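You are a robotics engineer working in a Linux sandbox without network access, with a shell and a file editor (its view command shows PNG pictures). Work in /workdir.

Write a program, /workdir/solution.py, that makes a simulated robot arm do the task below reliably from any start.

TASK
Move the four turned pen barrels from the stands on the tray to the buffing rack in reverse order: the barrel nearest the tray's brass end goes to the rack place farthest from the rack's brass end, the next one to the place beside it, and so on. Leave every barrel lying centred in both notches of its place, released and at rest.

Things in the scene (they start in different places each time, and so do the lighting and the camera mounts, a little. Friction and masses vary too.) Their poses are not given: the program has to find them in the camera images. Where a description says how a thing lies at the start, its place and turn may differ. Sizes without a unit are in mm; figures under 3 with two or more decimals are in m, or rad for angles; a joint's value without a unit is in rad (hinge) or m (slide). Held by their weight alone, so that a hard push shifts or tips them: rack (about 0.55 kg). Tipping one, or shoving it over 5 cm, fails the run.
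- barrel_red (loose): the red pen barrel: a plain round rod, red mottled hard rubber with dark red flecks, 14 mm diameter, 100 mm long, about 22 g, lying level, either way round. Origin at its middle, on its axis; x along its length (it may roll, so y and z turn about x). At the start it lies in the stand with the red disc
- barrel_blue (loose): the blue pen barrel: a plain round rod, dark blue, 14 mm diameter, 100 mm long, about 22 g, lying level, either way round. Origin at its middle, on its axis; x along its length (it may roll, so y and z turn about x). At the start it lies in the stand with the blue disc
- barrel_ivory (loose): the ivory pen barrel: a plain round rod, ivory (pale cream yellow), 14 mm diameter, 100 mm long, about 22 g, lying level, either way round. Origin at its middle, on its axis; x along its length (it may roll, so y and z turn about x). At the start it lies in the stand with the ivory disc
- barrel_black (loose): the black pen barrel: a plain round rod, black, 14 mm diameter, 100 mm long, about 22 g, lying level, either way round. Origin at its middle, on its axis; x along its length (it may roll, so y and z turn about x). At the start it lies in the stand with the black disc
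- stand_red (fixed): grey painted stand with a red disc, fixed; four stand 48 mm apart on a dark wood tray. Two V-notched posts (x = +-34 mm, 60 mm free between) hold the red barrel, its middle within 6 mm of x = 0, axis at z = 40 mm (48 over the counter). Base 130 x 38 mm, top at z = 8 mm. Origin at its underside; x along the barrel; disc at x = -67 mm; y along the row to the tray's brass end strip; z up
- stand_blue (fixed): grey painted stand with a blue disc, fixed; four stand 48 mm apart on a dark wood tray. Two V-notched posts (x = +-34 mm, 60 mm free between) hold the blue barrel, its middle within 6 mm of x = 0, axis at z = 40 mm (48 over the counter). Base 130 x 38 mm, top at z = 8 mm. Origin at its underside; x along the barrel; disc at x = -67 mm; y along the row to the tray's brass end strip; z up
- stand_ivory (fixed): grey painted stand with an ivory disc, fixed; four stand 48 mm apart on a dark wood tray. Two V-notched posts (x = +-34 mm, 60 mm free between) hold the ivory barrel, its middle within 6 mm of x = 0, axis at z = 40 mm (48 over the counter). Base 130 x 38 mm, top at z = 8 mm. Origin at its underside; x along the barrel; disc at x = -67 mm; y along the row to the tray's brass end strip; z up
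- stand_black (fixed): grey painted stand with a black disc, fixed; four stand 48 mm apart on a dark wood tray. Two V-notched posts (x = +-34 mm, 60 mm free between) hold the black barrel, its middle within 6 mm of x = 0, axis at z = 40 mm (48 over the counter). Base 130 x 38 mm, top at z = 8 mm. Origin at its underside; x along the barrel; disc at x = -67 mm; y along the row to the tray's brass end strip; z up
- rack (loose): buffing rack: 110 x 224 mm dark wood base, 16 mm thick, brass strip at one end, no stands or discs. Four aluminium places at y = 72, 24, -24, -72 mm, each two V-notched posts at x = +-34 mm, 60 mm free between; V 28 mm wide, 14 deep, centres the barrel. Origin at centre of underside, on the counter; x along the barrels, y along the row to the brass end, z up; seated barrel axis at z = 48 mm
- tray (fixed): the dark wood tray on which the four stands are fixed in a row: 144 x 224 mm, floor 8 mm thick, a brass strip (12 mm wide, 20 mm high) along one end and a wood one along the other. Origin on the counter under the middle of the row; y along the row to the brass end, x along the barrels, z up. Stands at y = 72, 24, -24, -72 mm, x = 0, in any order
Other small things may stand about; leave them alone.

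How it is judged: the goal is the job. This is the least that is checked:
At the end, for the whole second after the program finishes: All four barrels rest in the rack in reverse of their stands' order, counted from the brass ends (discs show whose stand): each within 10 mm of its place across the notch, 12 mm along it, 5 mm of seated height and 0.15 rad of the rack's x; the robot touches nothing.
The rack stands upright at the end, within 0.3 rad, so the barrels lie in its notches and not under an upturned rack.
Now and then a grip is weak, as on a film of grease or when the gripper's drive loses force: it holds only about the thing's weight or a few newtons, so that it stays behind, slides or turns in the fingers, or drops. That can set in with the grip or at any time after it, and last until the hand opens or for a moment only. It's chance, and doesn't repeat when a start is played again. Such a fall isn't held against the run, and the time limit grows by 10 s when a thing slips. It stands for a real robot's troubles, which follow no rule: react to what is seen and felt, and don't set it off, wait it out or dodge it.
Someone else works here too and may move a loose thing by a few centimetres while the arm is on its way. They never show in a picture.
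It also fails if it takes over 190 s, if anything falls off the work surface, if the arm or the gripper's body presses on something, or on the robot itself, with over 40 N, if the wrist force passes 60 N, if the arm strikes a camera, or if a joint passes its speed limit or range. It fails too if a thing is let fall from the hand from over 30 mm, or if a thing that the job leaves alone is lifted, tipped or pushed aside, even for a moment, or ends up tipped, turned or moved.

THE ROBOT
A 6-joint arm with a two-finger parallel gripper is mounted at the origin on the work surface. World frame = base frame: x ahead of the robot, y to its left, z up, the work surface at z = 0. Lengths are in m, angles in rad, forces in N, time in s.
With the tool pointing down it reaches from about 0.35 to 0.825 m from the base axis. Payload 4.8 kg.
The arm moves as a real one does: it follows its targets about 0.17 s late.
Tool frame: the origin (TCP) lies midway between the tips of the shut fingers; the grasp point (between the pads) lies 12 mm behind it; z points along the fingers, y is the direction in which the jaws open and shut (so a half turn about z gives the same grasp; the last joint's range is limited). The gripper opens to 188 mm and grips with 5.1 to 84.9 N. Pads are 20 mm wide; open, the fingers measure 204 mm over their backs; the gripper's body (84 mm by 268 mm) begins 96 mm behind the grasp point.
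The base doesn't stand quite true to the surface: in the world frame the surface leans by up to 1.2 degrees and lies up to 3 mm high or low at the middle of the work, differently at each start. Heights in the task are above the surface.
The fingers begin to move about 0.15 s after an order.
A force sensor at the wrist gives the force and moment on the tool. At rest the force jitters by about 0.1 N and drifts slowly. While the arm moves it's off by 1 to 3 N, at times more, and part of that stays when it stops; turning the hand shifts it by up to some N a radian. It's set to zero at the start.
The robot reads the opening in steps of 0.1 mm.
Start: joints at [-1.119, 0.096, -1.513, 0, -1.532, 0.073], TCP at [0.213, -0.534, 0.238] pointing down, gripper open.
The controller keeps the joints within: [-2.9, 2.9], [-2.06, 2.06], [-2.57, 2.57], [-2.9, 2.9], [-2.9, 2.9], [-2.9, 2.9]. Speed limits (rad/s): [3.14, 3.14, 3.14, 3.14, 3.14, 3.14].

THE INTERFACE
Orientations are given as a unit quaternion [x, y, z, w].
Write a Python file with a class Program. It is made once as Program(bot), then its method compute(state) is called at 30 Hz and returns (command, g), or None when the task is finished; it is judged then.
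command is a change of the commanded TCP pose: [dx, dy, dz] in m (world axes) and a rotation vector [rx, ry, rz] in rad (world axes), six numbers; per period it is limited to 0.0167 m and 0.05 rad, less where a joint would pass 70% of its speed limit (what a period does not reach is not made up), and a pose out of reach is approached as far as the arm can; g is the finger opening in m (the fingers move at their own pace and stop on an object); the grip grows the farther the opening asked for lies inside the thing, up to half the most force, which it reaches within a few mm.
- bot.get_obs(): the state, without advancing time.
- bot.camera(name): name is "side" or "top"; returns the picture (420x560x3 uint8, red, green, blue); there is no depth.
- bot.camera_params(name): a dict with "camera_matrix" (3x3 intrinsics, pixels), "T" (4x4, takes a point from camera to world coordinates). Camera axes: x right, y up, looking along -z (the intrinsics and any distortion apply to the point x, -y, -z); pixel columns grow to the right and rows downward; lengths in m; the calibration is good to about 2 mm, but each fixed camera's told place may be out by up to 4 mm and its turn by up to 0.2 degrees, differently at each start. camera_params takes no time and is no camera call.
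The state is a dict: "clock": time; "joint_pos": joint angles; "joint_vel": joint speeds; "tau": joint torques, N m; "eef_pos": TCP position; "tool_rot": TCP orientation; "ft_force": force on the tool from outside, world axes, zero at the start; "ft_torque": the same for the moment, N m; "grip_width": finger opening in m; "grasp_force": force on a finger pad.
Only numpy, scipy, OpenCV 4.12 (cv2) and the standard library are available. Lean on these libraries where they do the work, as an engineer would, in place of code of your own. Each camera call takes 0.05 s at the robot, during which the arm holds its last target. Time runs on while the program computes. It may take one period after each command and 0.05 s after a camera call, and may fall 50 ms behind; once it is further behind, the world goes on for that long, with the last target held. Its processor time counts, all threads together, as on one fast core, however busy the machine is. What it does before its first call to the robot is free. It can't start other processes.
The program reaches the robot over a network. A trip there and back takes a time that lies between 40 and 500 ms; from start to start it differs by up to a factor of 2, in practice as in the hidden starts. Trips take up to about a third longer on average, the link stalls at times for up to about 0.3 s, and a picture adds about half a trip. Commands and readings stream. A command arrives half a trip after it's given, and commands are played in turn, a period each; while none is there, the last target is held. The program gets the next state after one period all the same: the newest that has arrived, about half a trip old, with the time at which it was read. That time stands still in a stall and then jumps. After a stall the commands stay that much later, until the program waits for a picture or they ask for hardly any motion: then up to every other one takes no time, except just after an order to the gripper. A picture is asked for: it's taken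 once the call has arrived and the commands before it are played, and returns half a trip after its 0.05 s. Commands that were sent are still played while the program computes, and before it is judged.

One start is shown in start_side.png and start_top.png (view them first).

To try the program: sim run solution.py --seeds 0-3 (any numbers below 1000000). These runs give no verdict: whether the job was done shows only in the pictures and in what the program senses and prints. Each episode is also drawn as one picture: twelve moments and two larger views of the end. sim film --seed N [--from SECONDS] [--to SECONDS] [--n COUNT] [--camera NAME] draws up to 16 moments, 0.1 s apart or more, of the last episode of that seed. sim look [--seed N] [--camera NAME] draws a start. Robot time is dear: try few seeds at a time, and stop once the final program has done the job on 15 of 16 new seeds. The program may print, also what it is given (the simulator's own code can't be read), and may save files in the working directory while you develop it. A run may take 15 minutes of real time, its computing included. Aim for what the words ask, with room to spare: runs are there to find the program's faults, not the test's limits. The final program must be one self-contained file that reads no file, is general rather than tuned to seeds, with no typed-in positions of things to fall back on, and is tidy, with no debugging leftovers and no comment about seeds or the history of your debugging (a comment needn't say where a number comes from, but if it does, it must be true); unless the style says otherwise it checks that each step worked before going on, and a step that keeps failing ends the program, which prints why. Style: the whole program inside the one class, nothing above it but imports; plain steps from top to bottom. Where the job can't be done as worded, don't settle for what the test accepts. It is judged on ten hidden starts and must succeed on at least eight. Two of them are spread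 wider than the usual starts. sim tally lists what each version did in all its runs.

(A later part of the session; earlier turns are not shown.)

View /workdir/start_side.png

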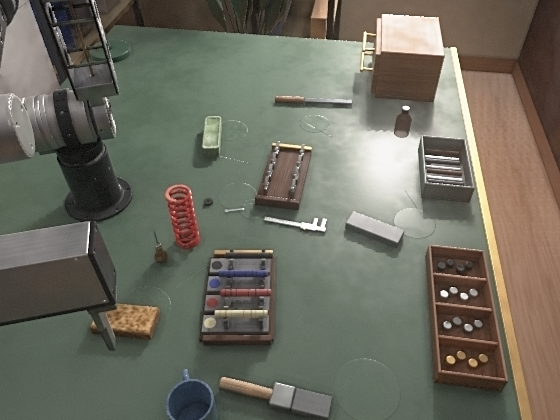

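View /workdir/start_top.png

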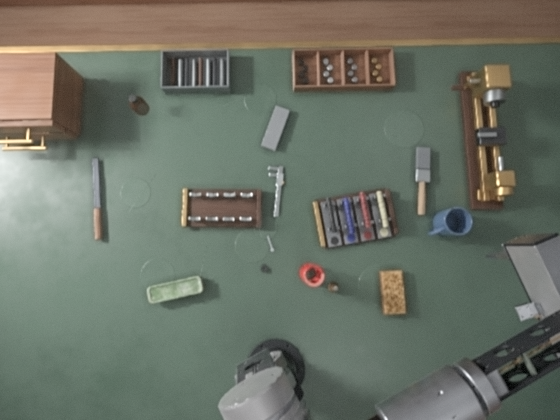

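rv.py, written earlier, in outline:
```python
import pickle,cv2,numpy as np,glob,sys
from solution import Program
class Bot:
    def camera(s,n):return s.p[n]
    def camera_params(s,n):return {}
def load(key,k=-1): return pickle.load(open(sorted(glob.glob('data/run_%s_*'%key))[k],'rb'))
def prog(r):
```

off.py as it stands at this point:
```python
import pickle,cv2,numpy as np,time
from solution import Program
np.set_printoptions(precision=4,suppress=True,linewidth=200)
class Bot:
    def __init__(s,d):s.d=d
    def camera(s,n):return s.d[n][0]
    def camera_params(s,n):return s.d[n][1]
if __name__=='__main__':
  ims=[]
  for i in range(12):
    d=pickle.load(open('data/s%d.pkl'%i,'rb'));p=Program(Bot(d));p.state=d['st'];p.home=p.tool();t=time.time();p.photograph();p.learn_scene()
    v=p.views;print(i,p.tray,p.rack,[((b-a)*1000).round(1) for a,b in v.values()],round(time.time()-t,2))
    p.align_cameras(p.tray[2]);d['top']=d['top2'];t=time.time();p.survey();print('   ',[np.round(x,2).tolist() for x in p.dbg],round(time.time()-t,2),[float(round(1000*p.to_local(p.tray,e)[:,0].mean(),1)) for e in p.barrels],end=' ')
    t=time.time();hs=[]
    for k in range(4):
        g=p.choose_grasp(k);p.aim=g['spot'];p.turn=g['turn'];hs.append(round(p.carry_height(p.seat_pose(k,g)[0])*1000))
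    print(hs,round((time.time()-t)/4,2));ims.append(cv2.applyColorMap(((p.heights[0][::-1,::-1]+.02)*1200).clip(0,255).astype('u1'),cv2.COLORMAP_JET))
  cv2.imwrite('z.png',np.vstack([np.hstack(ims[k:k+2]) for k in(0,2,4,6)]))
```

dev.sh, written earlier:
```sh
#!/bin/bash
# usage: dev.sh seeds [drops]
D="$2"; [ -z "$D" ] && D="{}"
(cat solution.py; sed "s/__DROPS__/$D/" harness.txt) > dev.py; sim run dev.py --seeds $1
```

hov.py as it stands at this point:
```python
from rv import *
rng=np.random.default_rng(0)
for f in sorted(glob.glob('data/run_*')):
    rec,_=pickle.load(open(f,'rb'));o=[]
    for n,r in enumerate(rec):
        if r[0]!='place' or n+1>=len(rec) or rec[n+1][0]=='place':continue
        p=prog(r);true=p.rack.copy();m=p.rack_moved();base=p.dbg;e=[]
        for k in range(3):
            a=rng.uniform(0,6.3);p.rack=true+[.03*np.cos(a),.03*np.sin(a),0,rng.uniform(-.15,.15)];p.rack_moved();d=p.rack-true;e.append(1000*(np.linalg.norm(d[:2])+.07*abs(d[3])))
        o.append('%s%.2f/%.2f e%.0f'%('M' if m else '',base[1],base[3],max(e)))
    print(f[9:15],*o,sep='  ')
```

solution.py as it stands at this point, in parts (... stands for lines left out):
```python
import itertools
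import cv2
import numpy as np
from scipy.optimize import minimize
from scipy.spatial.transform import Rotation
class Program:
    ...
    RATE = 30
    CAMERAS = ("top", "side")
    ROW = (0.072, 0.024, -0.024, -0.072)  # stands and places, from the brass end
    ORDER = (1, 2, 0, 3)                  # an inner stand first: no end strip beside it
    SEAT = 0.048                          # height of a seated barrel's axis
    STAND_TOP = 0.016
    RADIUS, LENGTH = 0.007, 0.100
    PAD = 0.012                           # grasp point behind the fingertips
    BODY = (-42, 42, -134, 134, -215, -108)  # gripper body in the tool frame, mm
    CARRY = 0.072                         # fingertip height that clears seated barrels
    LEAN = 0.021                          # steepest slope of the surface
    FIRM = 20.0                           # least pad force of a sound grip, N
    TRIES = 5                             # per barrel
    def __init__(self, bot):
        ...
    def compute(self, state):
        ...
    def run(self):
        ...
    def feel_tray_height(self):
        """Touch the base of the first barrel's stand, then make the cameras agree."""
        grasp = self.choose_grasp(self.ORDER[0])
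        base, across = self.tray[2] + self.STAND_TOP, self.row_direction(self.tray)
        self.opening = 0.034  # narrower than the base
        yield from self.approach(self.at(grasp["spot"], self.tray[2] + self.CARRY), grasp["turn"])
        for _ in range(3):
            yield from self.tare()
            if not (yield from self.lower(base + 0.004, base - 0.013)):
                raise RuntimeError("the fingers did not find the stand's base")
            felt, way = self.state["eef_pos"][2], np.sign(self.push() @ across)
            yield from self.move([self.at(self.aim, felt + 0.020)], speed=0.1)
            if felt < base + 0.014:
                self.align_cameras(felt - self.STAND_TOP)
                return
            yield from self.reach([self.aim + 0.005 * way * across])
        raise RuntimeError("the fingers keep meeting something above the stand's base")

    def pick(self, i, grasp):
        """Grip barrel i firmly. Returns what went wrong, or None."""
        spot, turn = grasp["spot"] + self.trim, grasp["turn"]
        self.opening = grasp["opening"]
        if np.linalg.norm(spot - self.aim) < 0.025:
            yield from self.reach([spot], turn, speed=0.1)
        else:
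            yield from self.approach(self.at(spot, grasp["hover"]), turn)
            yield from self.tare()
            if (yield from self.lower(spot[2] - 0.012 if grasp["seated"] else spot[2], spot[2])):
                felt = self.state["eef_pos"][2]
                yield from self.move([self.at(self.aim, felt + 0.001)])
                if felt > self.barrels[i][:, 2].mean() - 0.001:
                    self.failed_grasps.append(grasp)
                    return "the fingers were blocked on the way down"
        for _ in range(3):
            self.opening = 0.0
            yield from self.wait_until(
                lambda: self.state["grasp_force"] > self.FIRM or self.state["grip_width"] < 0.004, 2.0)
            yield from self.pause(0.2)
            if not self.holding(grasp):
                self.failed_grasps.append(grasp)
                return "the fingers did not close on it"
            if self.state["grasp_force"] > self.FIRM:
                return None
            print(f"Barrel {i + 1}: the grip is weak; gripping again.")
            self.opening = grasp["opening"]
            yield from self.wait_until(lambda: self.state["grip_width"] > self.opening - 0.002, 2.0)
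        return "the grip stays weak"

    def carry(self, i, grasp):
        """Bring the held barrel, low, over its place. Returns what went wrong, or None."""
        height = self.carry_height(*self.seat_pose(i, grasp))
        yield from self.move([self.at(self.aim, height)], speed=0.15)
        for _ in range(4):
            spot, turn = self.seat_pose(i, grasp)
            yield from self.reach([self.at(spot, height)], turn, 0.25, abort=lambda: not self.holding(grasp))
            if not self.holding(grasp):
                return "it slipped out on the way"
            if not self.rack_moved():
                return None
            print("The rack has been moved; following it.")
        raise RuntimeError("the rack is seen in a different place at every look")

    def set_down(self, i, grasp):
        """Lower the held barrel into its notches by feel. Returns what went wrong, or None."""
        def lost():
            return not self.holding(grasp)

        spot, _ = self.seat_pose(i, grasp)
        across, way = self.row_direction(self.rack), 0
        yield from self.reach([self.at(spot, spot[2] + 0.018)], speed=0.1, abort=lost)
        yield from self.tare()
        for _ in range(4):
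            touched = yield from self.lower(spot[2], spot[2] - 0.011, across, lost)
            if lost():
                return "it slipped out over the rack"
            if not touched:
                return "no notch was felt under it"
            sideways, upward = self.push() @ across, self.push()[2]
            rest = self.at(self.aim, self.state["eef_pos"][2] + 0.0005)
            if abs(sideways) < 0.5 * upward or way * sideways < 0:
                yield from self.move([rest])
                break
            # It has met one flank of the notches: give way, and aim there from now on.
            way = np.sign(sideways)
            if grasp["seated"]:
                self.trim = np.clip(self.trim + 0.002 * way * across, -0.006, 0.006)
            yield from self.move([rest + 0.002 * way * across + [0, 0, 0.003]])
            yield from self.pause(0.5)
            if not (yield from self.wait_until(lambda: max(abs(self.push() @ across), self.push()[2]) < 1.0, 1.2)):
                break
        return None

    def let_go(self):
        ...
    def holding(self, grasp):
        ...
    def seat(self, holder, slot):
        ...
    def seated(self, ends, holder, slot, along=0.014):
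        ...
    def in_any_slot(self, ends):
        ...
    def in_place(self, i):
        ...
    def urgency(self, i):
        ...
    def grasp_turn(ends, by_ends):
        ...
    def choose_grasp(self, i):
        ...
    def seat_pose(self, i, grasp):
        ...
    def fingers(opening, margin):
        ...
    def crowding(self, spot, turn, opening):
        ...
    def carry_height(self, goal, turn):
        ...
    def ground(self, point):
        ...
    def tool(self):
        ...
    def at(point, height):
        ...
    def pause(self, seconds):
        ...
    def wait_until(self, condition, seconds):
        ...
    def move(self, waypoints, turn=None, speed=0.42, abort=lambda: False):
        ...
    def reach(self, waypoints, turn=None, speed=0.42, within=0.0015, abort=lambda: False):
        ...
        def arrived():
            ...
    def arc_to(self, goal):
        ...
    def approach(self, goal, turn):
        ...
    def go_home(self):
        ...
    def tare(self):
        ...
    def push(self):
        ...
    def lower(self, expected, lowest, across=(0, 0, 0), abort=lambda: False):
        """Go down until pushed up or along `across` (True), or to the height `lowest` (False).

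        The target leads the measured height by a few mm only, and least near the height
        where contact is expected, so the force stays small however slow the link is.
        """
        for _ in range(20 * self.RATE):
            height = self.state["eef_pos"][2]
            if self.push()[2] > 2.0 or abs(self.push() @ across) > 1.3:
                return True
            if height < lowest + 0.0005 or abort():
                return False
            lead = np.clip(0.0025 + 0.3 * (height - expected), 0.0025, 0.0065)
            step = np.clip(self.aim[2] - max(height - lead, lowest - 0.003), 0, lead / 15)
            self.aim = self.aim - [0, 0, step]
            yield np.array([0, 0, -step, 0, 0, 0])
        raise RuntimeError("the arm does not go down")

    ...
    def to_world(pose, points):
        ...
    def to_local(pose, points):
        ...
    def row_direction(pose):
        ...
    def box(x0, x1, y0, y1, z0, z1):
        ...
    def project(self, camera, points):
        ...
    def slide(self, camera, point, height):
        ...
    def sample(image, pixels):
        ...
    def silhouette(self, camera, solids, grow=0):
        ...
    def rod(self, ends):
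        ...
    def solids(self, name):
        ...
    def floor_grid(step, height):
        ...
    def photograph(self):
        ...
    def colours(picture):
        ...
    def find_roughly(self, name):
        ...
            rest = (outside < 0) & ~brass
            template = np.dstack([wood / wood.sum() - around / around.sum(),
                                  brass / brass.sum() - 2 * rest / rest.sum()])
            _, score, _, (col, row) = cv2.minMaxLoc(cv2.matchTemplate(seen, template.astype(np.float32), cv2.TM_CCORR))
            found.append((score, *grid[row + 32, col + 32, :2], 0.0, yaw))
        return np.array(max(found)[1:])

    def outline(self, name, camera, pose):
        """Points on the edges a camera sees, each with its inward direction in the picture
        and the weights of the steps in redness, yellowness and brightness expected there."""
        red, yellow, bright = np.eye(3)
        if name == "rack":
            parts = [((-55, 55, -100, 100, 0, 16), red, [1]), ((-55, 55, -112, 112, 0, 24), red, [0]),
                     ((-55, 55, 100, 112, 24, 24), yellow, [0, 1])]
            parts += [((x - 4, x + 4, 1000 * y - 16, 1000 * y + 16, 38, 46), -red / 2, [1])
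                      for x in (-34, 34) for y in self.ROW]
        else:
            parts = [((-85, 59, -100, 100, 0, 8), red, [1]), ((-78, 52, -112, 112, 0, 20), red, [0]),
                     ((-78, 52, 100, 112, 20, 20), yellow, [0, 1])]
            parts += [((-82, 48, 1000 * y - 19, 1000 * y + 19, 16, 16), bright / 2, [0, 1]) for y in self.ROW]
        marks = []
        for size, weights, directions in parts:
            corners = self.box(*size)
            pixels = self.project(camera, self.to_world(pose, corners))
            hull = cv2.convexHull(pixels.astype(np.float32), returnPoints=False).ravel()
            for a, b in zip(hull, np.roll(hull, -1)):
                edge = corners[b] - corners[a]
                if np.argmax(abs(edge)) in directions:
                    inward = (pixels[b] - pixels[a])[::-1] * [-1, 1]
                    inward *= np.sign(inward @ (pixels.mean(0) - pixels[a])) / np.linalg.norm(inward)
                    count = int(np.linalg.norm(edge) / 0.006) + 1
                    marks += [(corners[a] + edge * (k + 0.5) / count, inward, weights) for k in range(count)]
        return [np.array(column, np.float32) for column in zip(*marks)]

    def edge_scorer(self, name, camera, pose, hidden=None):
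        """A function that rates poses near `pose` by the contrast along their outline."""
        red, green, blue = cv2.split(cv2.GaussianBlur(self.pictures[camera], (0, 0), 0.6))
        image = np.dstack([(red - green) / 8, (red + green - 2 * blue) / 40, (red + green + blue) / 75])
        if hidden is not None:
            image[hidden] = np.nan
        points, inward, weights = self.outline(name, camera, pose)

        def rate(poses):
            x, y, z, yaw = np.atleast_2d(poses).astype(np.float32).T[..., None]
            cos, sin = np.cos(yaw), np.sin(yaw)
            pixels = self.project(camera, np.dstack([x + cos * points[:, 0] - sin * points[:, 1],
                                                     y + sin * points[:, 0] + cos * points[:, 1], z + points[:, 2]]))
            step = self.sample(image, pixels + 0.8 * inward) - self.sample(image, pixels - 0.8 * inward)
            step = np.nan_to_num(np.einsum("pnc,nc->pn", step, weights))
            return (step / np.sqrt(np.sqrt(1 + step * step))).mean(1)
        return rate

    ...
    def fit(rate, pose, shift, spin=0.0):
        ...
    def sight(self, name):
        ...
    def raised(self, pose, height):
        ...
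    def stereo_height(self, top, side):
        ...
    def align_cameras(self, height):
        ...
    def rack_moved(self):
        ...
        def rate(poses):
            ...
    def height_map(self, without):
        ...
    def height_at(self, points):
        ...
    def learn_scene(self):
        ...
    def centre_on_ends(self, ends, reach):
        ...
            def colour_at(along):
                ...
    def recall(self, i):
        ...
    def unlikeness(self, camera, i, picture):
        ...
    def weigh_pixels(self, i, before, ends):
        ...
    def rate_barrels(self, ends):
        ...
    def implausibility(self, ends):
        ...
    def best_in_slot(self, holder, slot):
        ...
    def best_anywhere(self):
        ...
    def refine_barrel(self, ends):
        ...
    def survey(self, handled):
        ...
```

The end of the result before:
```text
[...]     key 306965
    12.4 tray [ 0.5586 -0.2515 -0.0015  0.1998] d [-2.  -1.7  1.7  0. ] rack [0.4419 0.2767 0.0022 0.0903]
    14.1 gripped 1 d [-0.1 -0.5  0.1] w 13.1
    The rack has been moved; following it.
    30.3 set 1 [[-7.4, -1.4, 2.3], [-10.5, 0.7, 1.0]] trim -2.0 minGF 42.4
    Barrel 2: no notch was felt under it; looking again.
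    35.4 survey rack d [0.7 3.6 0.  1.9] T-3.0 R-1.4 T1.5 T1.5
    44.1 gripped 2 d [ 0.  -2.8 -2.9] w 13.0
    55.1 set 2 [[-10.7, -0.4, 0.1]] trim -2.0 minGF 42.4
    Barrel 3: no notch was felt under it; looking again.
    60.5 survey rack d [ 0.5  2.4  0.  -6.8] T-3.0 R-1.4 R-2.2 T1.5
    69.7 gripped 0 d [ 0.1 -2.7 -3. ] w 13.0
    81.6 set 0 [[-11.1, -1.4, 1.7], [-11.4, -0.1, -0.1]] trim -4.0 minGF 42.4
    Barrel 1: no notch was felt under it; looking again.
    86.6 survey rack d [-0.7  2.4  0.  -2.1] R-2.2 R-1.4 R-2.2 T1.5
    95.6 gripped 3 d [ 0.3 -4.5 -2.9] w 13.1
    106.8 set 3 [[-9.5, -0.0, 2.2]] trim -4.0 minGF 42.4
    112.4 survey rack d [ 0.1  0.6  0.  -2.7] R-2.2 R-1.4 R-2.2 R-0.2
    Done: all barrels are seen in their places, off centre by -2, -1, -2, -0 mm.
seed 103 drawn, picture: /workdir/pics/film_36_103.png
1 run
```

```bash
cd /workdir; python3 - <<'E'
s=open('solution.py').read()
def R(a,b):
    global s
    assert s.count(a)==1,a
    s=s.replace(a,b)
R("spot[2] - 0.011, across","spot[2] - 0.016, across")
R('''            if not (yield from self.wait_until(lambda: max(abs(self.push() @ across), self.push()[2]) < 1.0, 1.2)):
                break
''','''            yield from self.wait_until(lambda: max(abs(self.push() @ across), self.push()[2]) < 0.8, 1.2)
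''')
R('''        yield from self.tare()
        for _ in range(4):
            touched''','''        for _ in range(4):
            yield from self.tare()
            touched''')
R("across) > 1.3:","across) > 1.1:")
R('''        for _ in range(20 * self.RATE):
            height''','''        idle = 0
        for _ in range(20 * self.RATE):
            height''')
R("if height < lowest + 0.0005 or abort():","if height < lowest + 0.001 or idle > 1.5 * self.RATE or abort():")
R("max(height - lead, lowest - 0.003), 0, lead / 15)\n","max(height - lead, lowest), 0, lead / 15)\n            idle += self.aim[2] < lowest + 1e-6\n")
open('solution.py','w').write(s)
E
./dev.sh 101 & ./dev.sh 103 >o2.txt; wait; cat o2.txt; ./dev.sh 104-106 "{1:0.3,3:0.75}"
```

```text
seed 101: ran (137.76 s, 6.43 s of it while the program computed)
  peaks (forces smoothed over 0.04 s; joint_speed as a share of its limit): {'wrist_N': 11.46, 'joint_speed': 0.25}
  printed:
    key 290081
    13.5 tray [ 0.5185 -0.2893  0.0007  0.0472] d [-0.9 -2.1  6.5  0. ] rack [ 0.6156  0.1084  0.0076 -0.0745]
    15.6 gripped 1 d [-0.6  0.8 -0. ] w 13.1
    34.9 set 1 [[-5.5, 1.2, 1.2], [-7.5, 1.1, 1.4], [-9.5, 0.7, 2.3]] trim 4.0 minGF 42.4
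    40.2 survey rack d [-0.1 -0.4  0.   0.7] T2.0 R-0.5 T-1.5 T2.0
    50.3 gripped 2 d [-0.1  3.3 -0. ] w 13.1
    63.5 set 2 [[-9.7, 0.6, 2.4]] trim 4.0 minGF 42.4
    68.9 survey rack d [ 0.3 -0.1  0.   1.2] T2.0 R-0.5 R-1.4 T2.0
    79.4 gripped 0 d [-0.2  2.9 -0. ] w 13.1
    95.1 set 0 [[-7.9, 1.4, 1.7], [-8.4, -0.1, 3.9]] trim 6.0 minGF 42.4
    100.4 survey rack d [0. 0. 0. 0.] R-1.6 R-0.5 R-1.4 T2.0
    110.9 gripped 3 d [-0.   5.1  0. ] w 13.1
    128.7 set 3 [[-11.1, -1.4, 1.4], [-15.1, 1.0, 1.2]] trim 4.0 minGF 10.8
    Barrel 4: no notch was felt under it; looking again.
    134.1 survey rack d [ 0.2 -0.2  0.  -2.4] R-1.6 R-0.5 R-1.4 R-2.4
    Done: all barrels are seen in their places, off centre by -2, -0, -1, -2 mm.
seed 101 drawn, picture: /workdir/pics/film_38_101.png
1 run
seed 103: ran (115.12 s, 7.65 s of it while the program computed)
  peaks (forces smoothed over 0.04 s; joint_speed as a share of its limit): {'wrist_N': 8.45, 'joint_speed': 0.26}; upsets: ['rack was moved 18 mm at 16.5 s']
  printed:
    key 306965
    12.3 tray [ 0.5586 -0.2515 -0.0015  0.1998] d [-2.  -1.7  1.7  0. ] rack [0.4419 0.2767 0.0022 0.0903]
    14.1 gripped 1 d [-0.1 -0.4  0. ] w 13.1
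    The rack has been moved; following it.
    26.4 set 1 [[-5.5, -1.0, 2.1]] trim 0.0 minGF 42.4
    31.5 survey rack d [  1.    1.6   0.  -13.8] T-3.0 R-3.2 T1.5 T1.5
    40.5 gripped 2 d [-0.4 -1.2  0. ] w 13.1
    54.5 set 2 [[-7.7, -1.7, 1.5], [-10.2, 0.5, 2.0]] trim -2.0 minGF 42.4
    59.8 survey rack d [-0.3  4.1  0.  -0.2] T-3.0 R-3.2 R-0.9 T1.5
    68.6 gripped 0 d [ 0.1 -2.8  0. ] w 13.1
    81.6 set 0 [[-8.2, -1.6, 1.4], [-8.1, 1.2, 1.6]] trim -4.0 minGF 42.4
    86.6 survey rack d [-0.9  2.4  0.  -1.9] R-1.5 R-3.2 R-0.9 T1.5
    95.5 gripped 3 d [ 0.3 -4.4  0.1] w 13.1
    106.5 set 3 [[-6.6, -0.3, 2.5]] trim -4.0 minGF 42.4
    112.2 survey rack d [ 0.2 -0.1  0.  -5.8] R-1.5 R-3.2 R-0.9 R-0.3
    Done: all barrels are seen in their places, off centre by -1, -3, -1, -0 mm.
seed 103 drawn, picture: /workdir/pics/film_37_103.png
1 run
seed 104: ran (161.06 s, 10.91 s of it while the program computed)
  peaks (forces smoothed over 0.04 s; joint_speed as a share of its limit): {'wrist_N': 17.88, 'joint_speed': 0.35}
  printed:
    key 341892
    14.7 tray [ 0.5312  0.2144  0.0017 -0.2172] d [-0.4 -0.2  0.8  0. ] rack [ 0.4924 -0.2581 -0.0018 -0.0515]
    16.2 gripped 1 d [0.  0.3 0.1] w 13.1
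    29.6 set 1 [[-0.2, -1.5, 1.9], [-1.4, 0.5, 2.5]] trim -2.0 minGF 42.4
    33.7 survey rack d [-1.   1.   0.   0.1] T1.5 R1.0 T-0.5 T-5.0
    44.2 gripped 2 d [ 0.2 -1.7  0.1] w 13.1
    46.0 FORCED DROP
    Barrel 3: it slipped out on the way; looking again.
    50.6 survey rack d [0. 0. 0. 0.] T1.5 R1.0 STRAY[[461.0, 76.0, 8.0], [560.0, 88.0, 8.0]] T-5.0
    50.6 grasp 2 {'spot': [0.51, 0.082, -0.0], 'opening': 0.128, 'width': 0.1, 'offset': [0.0, 0.0, 0.008], 'by_ends': 1.0, 'cost': 0.9, 'seated': 0.0, 'hover': 0.027}
    61.5 gripped 2 d [ 0.3 -2.3  1.1] w 109.1
    Barrel 3: the fingers did not close on it; looking again.
    66.4 survey rack d [0.2 0.1 0.  1.8] T1.5 R1.0 STRAY[[461.0, 76.0, 8.0], [560.0, 88.0, 8.0]] T-5.0
    66.4 grasp 2 {'spot': [0.511, 0.075, -0.0], 'opening': 0.128, 'width': 0.1, 'offset': [0.007, 0.0, 0.008], 'by_ends': 1.0, 'cost': 0.997, 'seated': 0.0, 'hover': 0.027}
    76.7 gripped 2 d [-2.2 -2.6  0.9] w 99.5
    85.3 set 2 [[1.2, -0.9, 2.4]] trim -2.0 minGF 2.9
    89.6 survey rack d [0. 0. 0. 0.] T1.5 R1.0 R-3.8 T-5.0
    100.2 gripped 0 d [ 0.3 -1.7  0.2] w 13.1
    103.0 FORCED DROP
    Barrel 1: it slipped out on the way; looking again.
    107.5 survey rack d [ 0.1  0.1  0.  -1.4] STRAY[[447.0, -183.0, 46.0], [546.0, -188.0, 46.0]] R1.0 R-3.8 T-5.0
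    117.2 gripped 0 d [-0.1 -2.2  0.1] w 13.1
    125.5 set 0 [[-1.2, -0.1, 2.4]] trim -2.0 minGF 42.4
    129.6 survey rack d [0. 0. 0. 0.] R0.4 R1.0 R-3.8 T-5.0
    139.9 gripped 3 d [ 1.1 -1.6  0. ] w 13.1
    153.2 set 3 [[-1.4, -1.2, 1.6], [-1.8, 0.6, 2.8]] trim -4.0 minGF 42.4
    157.7 survey rack d [0. 0. 0. 0.] R0.4 R1.0 R-3.8 R0.1
    Done: all barrels are seen in their places, off centre by 0, 1, -4, 0 mm.
seed 105: ran (154.06 s, 9.7 s of it while the program computed)
  peaks (forces smoothed over 0.04 s; joint_speed as a share of its limit): {'wrist_N': 12.35, 'joint_speed': 0.26}; upsets: ['rack was moved 29 mm at 18.1 s']
  printed:
    key 312645
    14.1 tray [ 0.4837  0.1321  0.003  -0.0023] d [-2.4 -2.8  4.1  0. ] rack [ 0.633  -0.1995  0.0028  0.0123]
    15.8 gripped 1 d [ 0.5 -1.5 -0. ] w 13.1
    The rack has been moved; following it.
    32.3 set 1 [[-1.5, -1.1, 1.7], [-1.6, 1.1, 1.3]] trim -2.0 minGF 42.4
    37.0 survey rack d [-0.5  2.3  0.  -0.2] T-4.0 R-1.1 T2.0 T-0.5
    47.7 gripped 2 d [ 0.2 -3.  -0. ] w 13.1
    49.0 FORCED DROP
    Barrel 3: it slipped out on the way; looking again.
    54.3 survey rack d [-0.1  0.1  0.  -5.8] T-4.0 R-1.1 STRAY[[524.0, -102.0, 10.0], [611.0, -51.0, 10.0]] T-0.5
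    54.3 grasp 2 {'spot': [0.561, -0.08, 0.002], 'opening': 0.032, 'width': 0.014, 'offset': [-0.007, 0.0, 0.008], 'by_ends': 0.0, 'cost': 0.473, 'seated': 0.0, 'hover': 0.029}
    64.7 gripped 2 d [ 0.3 -1.7  0.9] w 13.1
    76.8 set 2 [[0.9, -1.3, 2.1], [0.2, 0.3, 2.4]] trim -2.0 minGF 42.4
    81.4 survey rack d [0.1 0.1 0.  2.7] T-4.0 R-1.1 R1.4 T-0.5
    92.3 gripped 0 d [ 0.6 -3.3 -0. ] w 13.1
    94.7 FORCED DROP
    Barrel 1: it slipped out on the way; looking again.
    100.0 survey rack d [ 0.7 -0.   0.   4.9] STRAY[[591.0, -176.0, 10.0], [496.0, -142.0, 10.0]] R-1.1 R1.4 T-0.5
    100.0 grasp 0 {'spot': [0.544, -0.159, 0.002], 'opening': 0.04, 'width': 0.014, 'offset': [0.0, 0.0, 0.008], 'by_ends': 0.0, 'cost': 0.231, 'seated': 0.0, 'hover': 0.029}
    110.3 gripped 0 d [-0.9 -6.   1.3] w 13.1
    122.0 set 0 [[0.9, -1.3, 1.9], [0.7, 0.3, 2.8]] trim -2.0 minGF 42.4
    126.5 survey rack d [-0.3  0.3  0.  -0.1] R-0.7 R-1.1 R1.4 T-0.5
    137.1 gripped 3 d [ 0.2 -3.4  0. ] w 13.1
    145.9 set 3 [[-0.8, -0.6, 2.3]] trim -2.0 minGF 42.4
    150.6 survey rack d [0. 0. 0. 0.] R-0.7 R-1.1 R1.4 R-0.7
    Done: all barrels are seen in their places, off centre by -1, -1, 1, -1 mm.
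seed 106: ran (163.05 s, 10.56 s of it while the program computed)
  peaks (forces smoothed over 0.04 s; joint_speed as a share of its limit): {'wrist_N': 13.75, 'joint_speed': 0.32}
  printed:
    key 289457
    14.5 tray [ 0.5735 -0.3213 -0.0017 -0.0232] d [ 1.2 -0.2  0.4  0. ] rack [ 0.5986  0.2735  0.009  -0.1816]
    16.6 gripped 1 d [-0.5  0.6  0.1] w 13.1
    25.9 set 1 [[4.3, 1.2, 2.3]] trim 0.0 minGF 42.4
    31.4 survey rack d [0.5 5.1 0.  9.5] T-2.0 R1.1 T4.0 T5.5
    41.0 gripped 2 d [-0.4  0.3  0.1] w 13.1
    42.8 FORCED DROP
    Barrel 3: it slipped out on the way; looking again.
    48.7 survey rack d [ 0.2 -0.1  0.  -8.2] T-2.0 R1.1 STRAY[[649.0, -42.0, 10.0], [550.0, -29.0, 10.0]] T5.5
    48.7 grasp 2 {'spot': [0.6, -0.036, 0.002], 'opening': 0.128, 'width': 0.1, 'offset': [0.0, 0.0, 0.008], 'by_ends': 1.0, 'cost': 0.514, 'seated': 0.0, 'hover': 0.029}
    59.3 gripped 2 d [0.  0.2 0. ] w 99.4
    68.7 set 2 [[-0.6, -0.2, 2.1]] trim 0.0 minGF 42.4
    74.4 survey rack d [ 1.1  0.4  0.  23.5] T-2.0 R1.1 R5.3 T5.5
    84.4 gripped 0 d [-0.2  0.3  0. ] w 13.1
    86.7 FORCED DROP
    Barrel 1: it slipped out on the way; looking again.
    92.7 survey rack d [ 0.1  0.1  0.  -2.7] STRAY[[649.0, 147.0, 14.0], [550.0, 162.0, 14.0]] R1.1 R5.3 T5.5
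    92.7 grasp 0 {'spot': [0.598, 0.147, 0.006], 'opening': 0.128, 'width': 0.1, 'offset': [0.007, 0.0, 0.008], 'by_ends': 1.0, 'cost': 0.654, 'seated': 0.0, 'hover': 0.033}
    103.6 gripped 0 d [-0.   0.2  0. ] w 98.5
    117.9 set 0 [[0.9, -1.0, 1.8], [-1.4, -1.2, 1.4], [-2.2, -0.1, 2.1]] trim 0.0 minGF 42.4
    123.3 survey rack d [  0.2   2.    0.  -10.7] R1.1 R1.1 R5.3 T5.5
    133.7 gripped 3 d [-1.1  0.4  0. ] w 13.1
    The rack has been moved; following it.
    153.6 set 3 [[5.0, 1.4, 1.7], [-1.0, 1.0, 2.0], [-3.4, -1.2, 2.5]] trim 3.9 minGF 42.4
    159.5 survey rack d [0.6 2.2 0.  0.8] R1.1 R1.1 R5.3 R1.6
    Done: all barrels are seen in their places, off centre by 1, 1, 5, 2 mm.
seed 104 drawn, picture: /workdir/pics/film_41_104.png
seed 105 drawn, picture: /workdir/pics/film_41_105.png
seed 106 drawn, picture: /workdir/pics/film_41_106.png
3 run
```

```bash
cd /workdir; sim tally | tail -8; cat > v2.py <<'E'
from rv import *
rows=[]
for key in (290081,306965,289457):
    rec,_=load(key);p=prog(rec[0]);p.photograph();p.learn_scene();r=[]
    for name in('tray','rack'):
        top,side=p.views[name];print(key,name,top,(side-top)*1000,p.stereo_height(top,side))
        rate=p.edge_scorer(name,'side',side);print('   ',rate(side+np.outer(np.arange(-12,13,2)/1000,[0,1,0,0])).round(2))
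        for c,pose in zip(p.CAMERAS,(top,side)):
            k=5;w,h=90,100;im=crop(p,c,p.pictures[c],pose+[0,0,.02,0],w,h,k,False);u=p.project(c,pose[:3]+[0,0,.02])
            for q in p.project(c,p.to_world(pose,p.outline(name,c,pose)[0])): cv2.circle(im,tuple(np.rint((q-u+[w/2,h/2])*k).astype(int).tolist()),1,(0,255,255),-1)
            r.append(im)
    rows.append(np.hstack(r))
rec,_=load(341892);S=[r for r in rec if r[0]=='survey'];p=prog(S[2]);P=p.barrels[2].mean(0)
rows.append(np.hstack([crop(p,c,S[n][2][c],P,75,75,6) for n in(1,2) for c in p.CAMERAS]))
cv2.imwrite('z.png',np.vstack(rows)[...,::-1])
rec,_=load(289457)
for r in rec[-5:]: print(r[0],r[1]['rack'],r[1]['state']['eef_pos'])
E
python3 v2.py
```

View /workdir/z.png

```text
version 6, dev.py: 6 runs, on seeds 6-11; peak wrist force 12 N, highest fall 1 mm, largest shift of a thing to be left alone 0 mm
version 7, dev.py: 1 runs, on seeds 5; peak wrist force 11 N, highest fall 58 mm, largest shift of a thing to be left alone 0 mm
version 8, dev.py: 2 runs, on seeds 8,10; peak wrist force 12 N, highest fall 0 mm, largest shift of a thing to be left alone 0 mm
version 9, solution.py: 4 runs, on seeds 100-103; peak wrist force 11 N, highest fall 1 mm, largest shift of a thing to be left alone 0 mm
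version 10, dev.py: 1 runs, on seeds 103; peak wrist force 8 N, highest fall 0 mm, largest shift of a thing to be left alone 0 mm
version 11, dev.py: 2 runs, on seeds 101,103; peak wrist force 12 N, highest fall 0 mm, largest shift of a thing to be left alone 0 mm
version 12, dev.py: 3 runs, on seeds 104-106; peak wrist force 18 N, highest fall 89 mm, largest shift of a thing to be left alone 0 mm
The program as it stands hasn't run.
290081 tray [ 0.518 -0.286  0.     0.047] [  0.734 -10.522   0.     -6.512] -0.0116
    [0.1  0.08 0.08 0.11 0.18 0.28 0.32 0.29 0.28 0.27 0.23 0.15 0.13]
290081 rack [ 0.617  0.113  0.    -0.075] [ 0.646 -3.432  0.    -4.526] -0.003599999999999999
    [0.27 0.3  0.31 0.31 0.33 0.36 0.37 0.36 0.35 0.33 0.29 0.26 0.23]
306965 tray [ 0.56  -0.249  0.     0.2  ] [ -4.569  -7.254   0.    -21.354] -0.0063999999999999994
    [0.06 0.09 0.15 0.23 0.33 0.43 0.48 0.43 0.32 0.21 0.14 0.1  0.07]
306965 rack [0.444 0.279 0.    0.09 ] [-6.969 -4.159  0.    -3.231] -0.0017999999999999995
    [0.23 0.25 0.28 0.32 0.36 0.39 0.4  0.39 0.37 0.35 0.33 0.33 0.33]
289457 tray [ 0.572 -0.321  0.    -0.023] [ 4.239 -2.386  0.    12.718] -0.004199999999999999
    [0.13 0.17 0.22 0.25 0.3  0.45 0.52 0.46 0.35 0.27 0.13 0.04 0.05]
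289457 rack [ 0.6    0.276  0.    -0.182] [ 2.846  8.3    0.    13.933] 0.0072000000000000015
    [0.4  0.43 0.46 0.48 0.5  0.51 0.52 0.51 0.5  0.48 0.46 0.44 0.41]
Traceback (most recent call last):
  File "/workdir/v2.py", line 13, in <module>
    rec,_=load(341892);S=[r for r in rec if r[0]=='survey'];p=prog(S[2]);P=p.barrels[2].mean(0)
                                                              ~~~~^^^^^^
  File "/workdir/rv.py", line 10, in prog
    if 'last_seated' in r[1]: p.last_seated=[({c:v.astype('f4') for c,v in q.items()},e) for q,e in p.last_seated]
                                                                                             ^^^
ValueError: too many values to unpack (expected 2)
```

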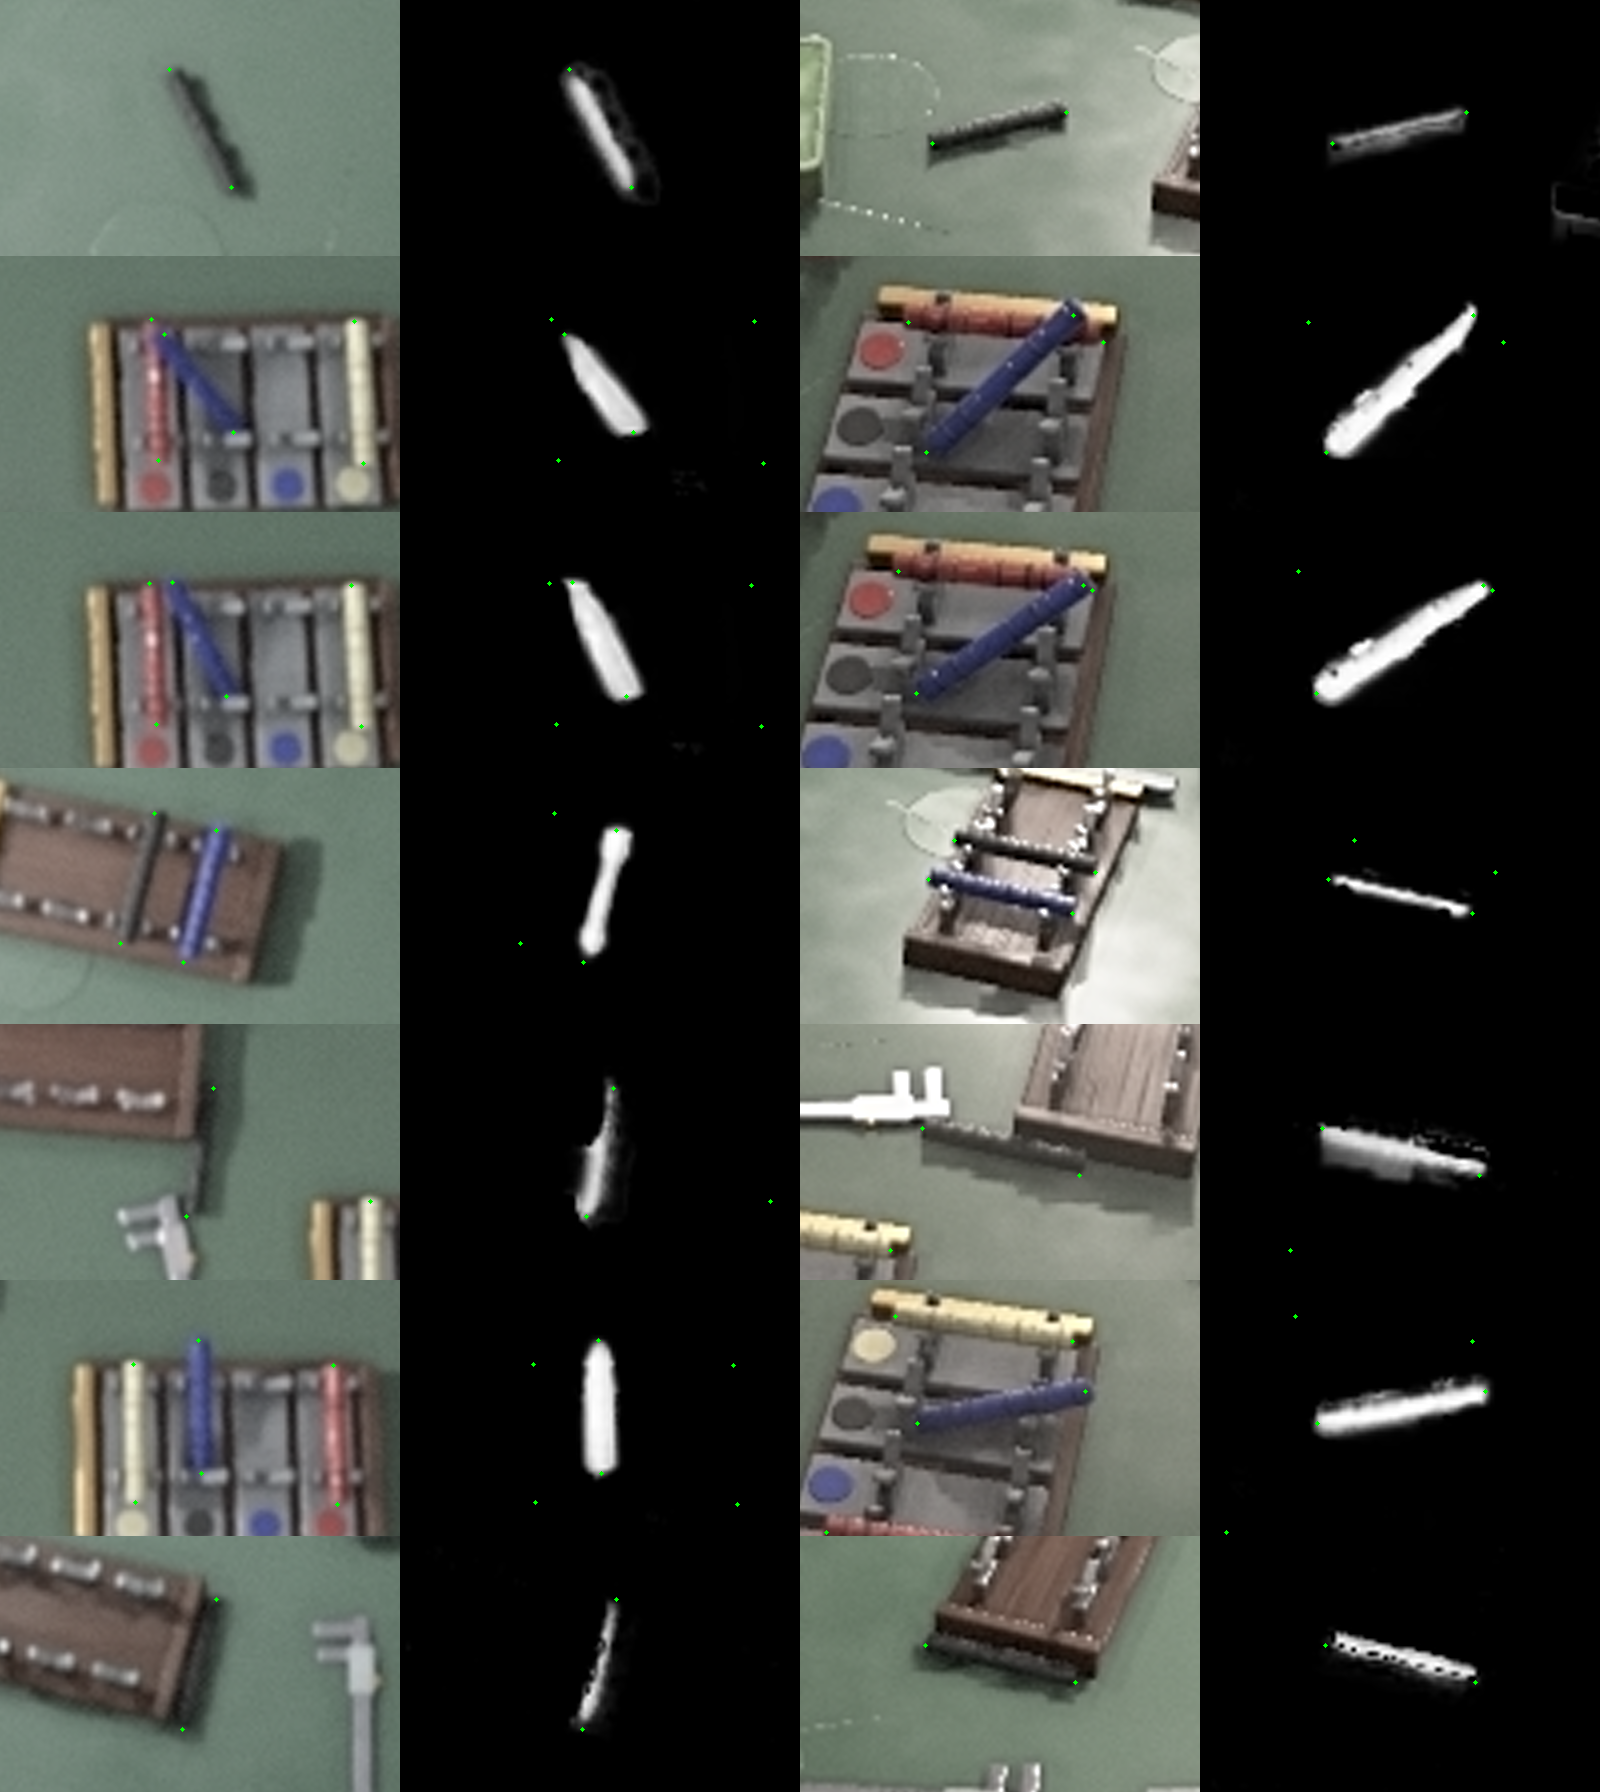

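```bash
cd /workdir; sed -i "/if 'last_seated' in r\[1\]/d" rv.py; python3 v2.py | tail -5
```

View /workdir/z.png

```text
place [ 0.601  0.279  0.009 -0.16 ] [0.587 0.202 0.08 ]
survey [ 0.601  0.279  0.009 -0.16 ] [ 0.216 -0.533  0.236]
place [ 0.601  0.281  0.009 -0.17 ] [0.613 0.351 0.083]
place [ 0.599  0.273  0.009 -0.177] [0.612 0.345 0.082]
survey [ 0.599  0.273  0.009 -0.177] [ 0.217 -0.531  0.235]
```

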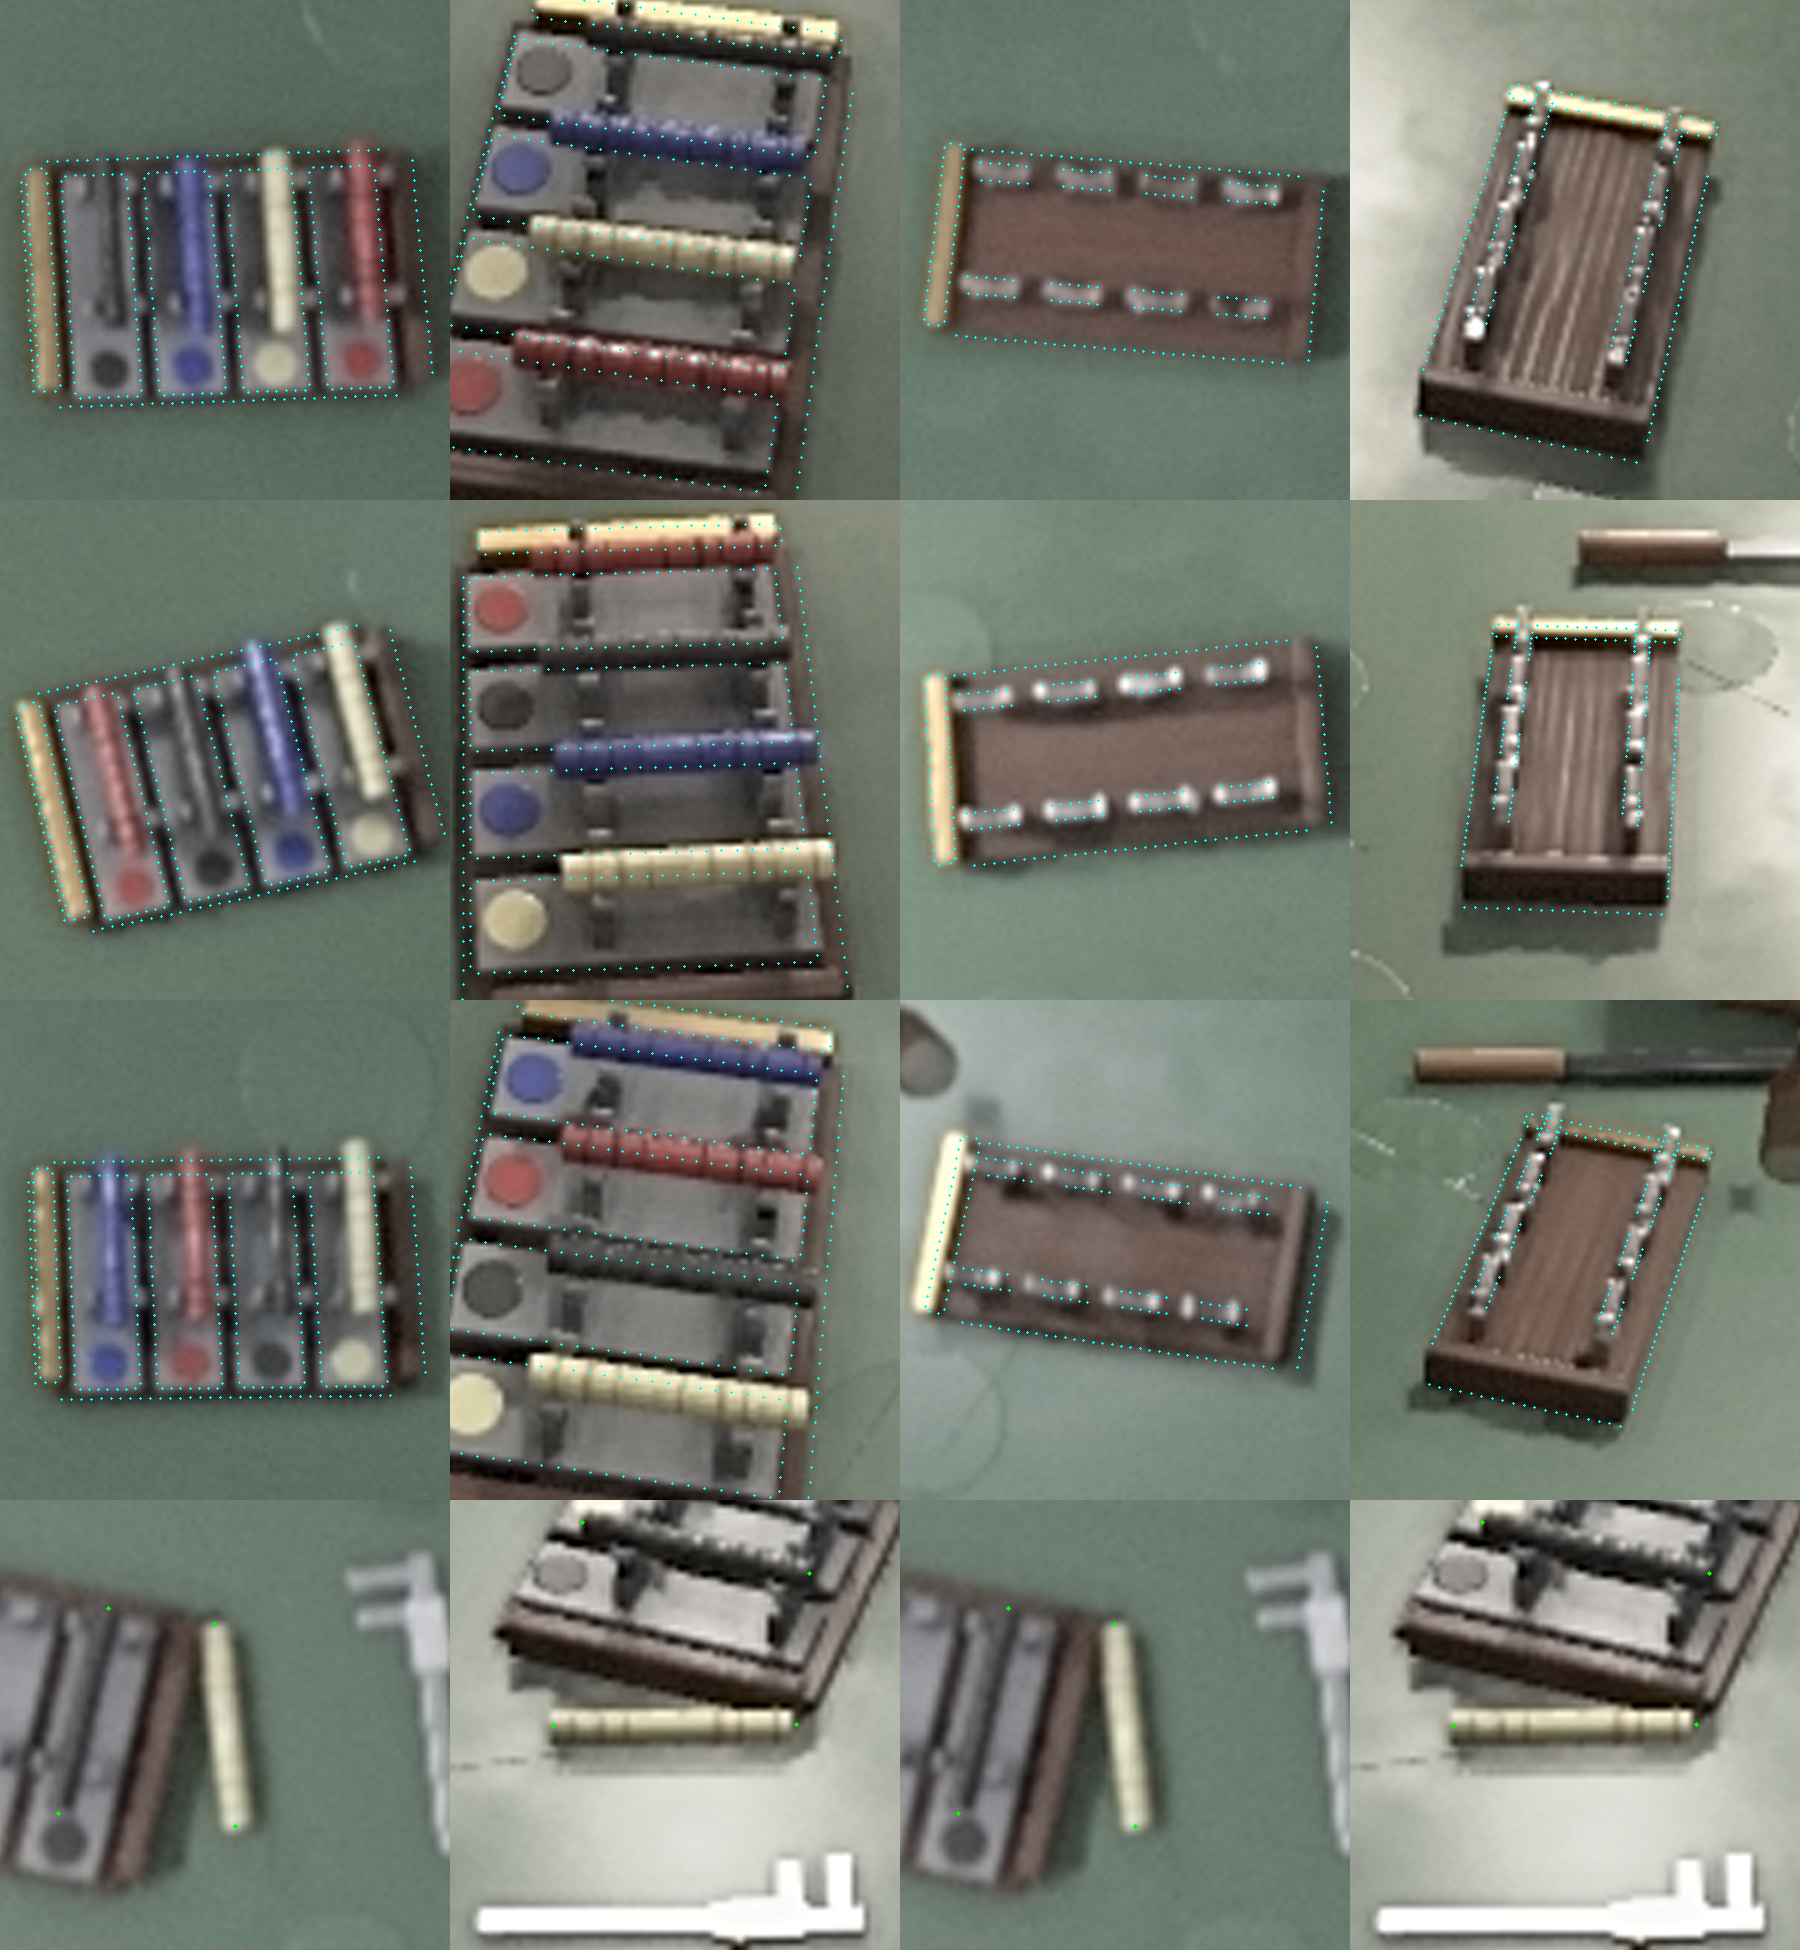

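```bash
cd /workdir; cat > acc.py <<'E'
from rv import *
import off,importlib,solution
def lateral(p,c,pose,slots):
    seen=p.colours(p.pictures[c]);pic=p.pictures[c];o=[]
    for k in slots:
        ys=np.arange(-.016,.0161,.0005);X,Y=np.meshgrid(np.arange(-.022,.022,.002),p.ROW[k]+ys)
        P=p.to_world(pose,np.c_[X.ravel(),Y.ravel(),0*X.ravel()+.048]).reshape(X.shape+(3,));v=p.sample(pic,p.project(c,P)).mean(1)
        for f in(v[:,2]-(v[:,0]+v[:,1])/2,v[:,0]-1.5*v[:,1]+.5*v[:,2]):
            if f.max()>22 and np.ptp(f)>22:
                w=np.maximum(f-(f.max()+f.min())/2,0);o.append(w@ys/w.sum()*1000);break
    return np.mean(o) if o else np.nan
E=[];seen=set()
for f in sorted(glob.glob('data/run_*'))[::-1]:
    rec,_=pickle.load(open(f,'rb'));key=f[9:15]
    if key in seen:continue
    seen.add(key);p=prog(rec[0]);p.photograph();p.learn_scene()
    e=[lateral(p,c,v,range(4)) for c,v in zip(p.CAMERAS,p.views['tray'])]
    S=[r for r in rec if r[0]=='survey']
    p.bot.p=S[-1][2];p.photograph();rk=S[-1][1]['rack'].copy()
    top,_=p.fit(p.edge_scorer('rack','top',rk),rk,.012,.04);side,_=p.fit(p.edge_scorer('rack','side',top),top,.021)
    e+=[lateral(p,c,v,range(4)) for c,v in zip(p.CAMERAS,(top,side))];E.append(e)
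E=np.array(E);np.set_printoptions(precision=1);print(E.T);print(np.nanmean(E,0),np.nanstd(E,0))
E
python3 acc.py; python3 - <<'E'
s=open('/workdir/solution.py').read()
a=s.index("    def outline(");b=s.index("    def edge_scorer")
s=s[:a]+'''    def outline(self, name, camera, pose):
        """Points on the edges a camera sees, each with its inward direction in the picture
        and the weights of the steps in redness, yellowness and brightness expected there."""
        red, yellow, bright = np.eye(3)
        along_x, along_y, both = [0], [1], [0, 1]
        brass = yellow + bright / 2 if camera == "top" else yellow
        if name == "rack":
            parts = [((-55, 55, -100, 100, 0, 16), red, along_y), ((-55, 55, 100, 112, 24, 24), brass, both),
                     ((-55, 55, -112, 112, 0, 24), red / 2, along_x)]
            parts += [((x - 4, x + 4, 1000 * y - 17, 1000 * y + 17, 42, 50),
                       *(((bright - red) / 2, both) if camera == "top" else (-red / 2, along_y)))
                      for x in (-34, 34) for y in self.ROW]
        else:
            parts = [((-85, 59, -100, 100, 0, 8), red, along_y), ((-78, 52, 100, 112, 20, 20), brass, both),
                     ((-78, 52, -112, 112, 0, 20), red / 2, along_x)]
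            parts += [((-82, 48, 1000 * y - 19, 1000 * y + 19, 16, 16), bright / 2, along_y) for y in self.ROW]
            # Only the stands' disc ends are clear of the barrels.
            parts += [((-82, -55, 1000 * y - 19, 1000 * y + 19, 16, 16), 1.5 * bright, along_x) for y in self.ROW]
'''+s[s.index("        marks = []"):]
open('/workdir/solution.py','w').write(s)
E
python3 acc.py
```

```text
[[  0.6   1.1   1.1   1.3   0.9  -0.6   2.    0.7   0.4   0.6  -0.4   0.6  -0.3   2.5   0.1  -0.8   0.2]
 [  1.7   nan   0.9  -0.6   3.    1.8  -0.2  -0.2   3.8   1.9   4.7  -1.6   6.5   1.8   7.6  -1.2   2.2]
 [  1.3   0.1   0.4   1.2   0.9  -0.2   1.    1.1   0.8  -1.2   0.1   0.3  -1.2   0.6   1.5  -2.8   0.1]
 [  2.5  -1.2  -1.8   0.6 -13.5   4.6  -1.   -2.1   nan  -2.9  -2.7  -1.4   nan  -2.3  -1.3  -0.8  -5.9]]
[ 0.6  2.   0.2 -2. ] [0.9 2.6 1.1 3.8]
[[  0.9   0.7   0.8   1.    0.8   0.    1.9   0.6   0.1   0.7  -0.6   0.5  -0.4   1.5   0.   -1.    0.3]
 [  1.1   nan   0.5  -0.5   2.   -0.6   0.1  -0.2   1.4   0.9   1.4  -0.7   2.4   2.4   1.8  -0.1  -0.3]
 [  0.9   0.1   0.4   1.2   0.6  -0.1   0.9   0.5   0.3  -0.2  -0.2   0.6  -0.5   0.5   1.1  -0.6   0.1]
 [  3.4  -0.8  -1.3   0.9 -13.    3.9  -0.5  -1.9   nan  -3.   -2.9  -1.    nan  -1.6  -0.9  -1.9  -5.6]]
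[ 0.5  0.7  0.3 -1.8] [0.7 1.1 0.5 3.8]
```

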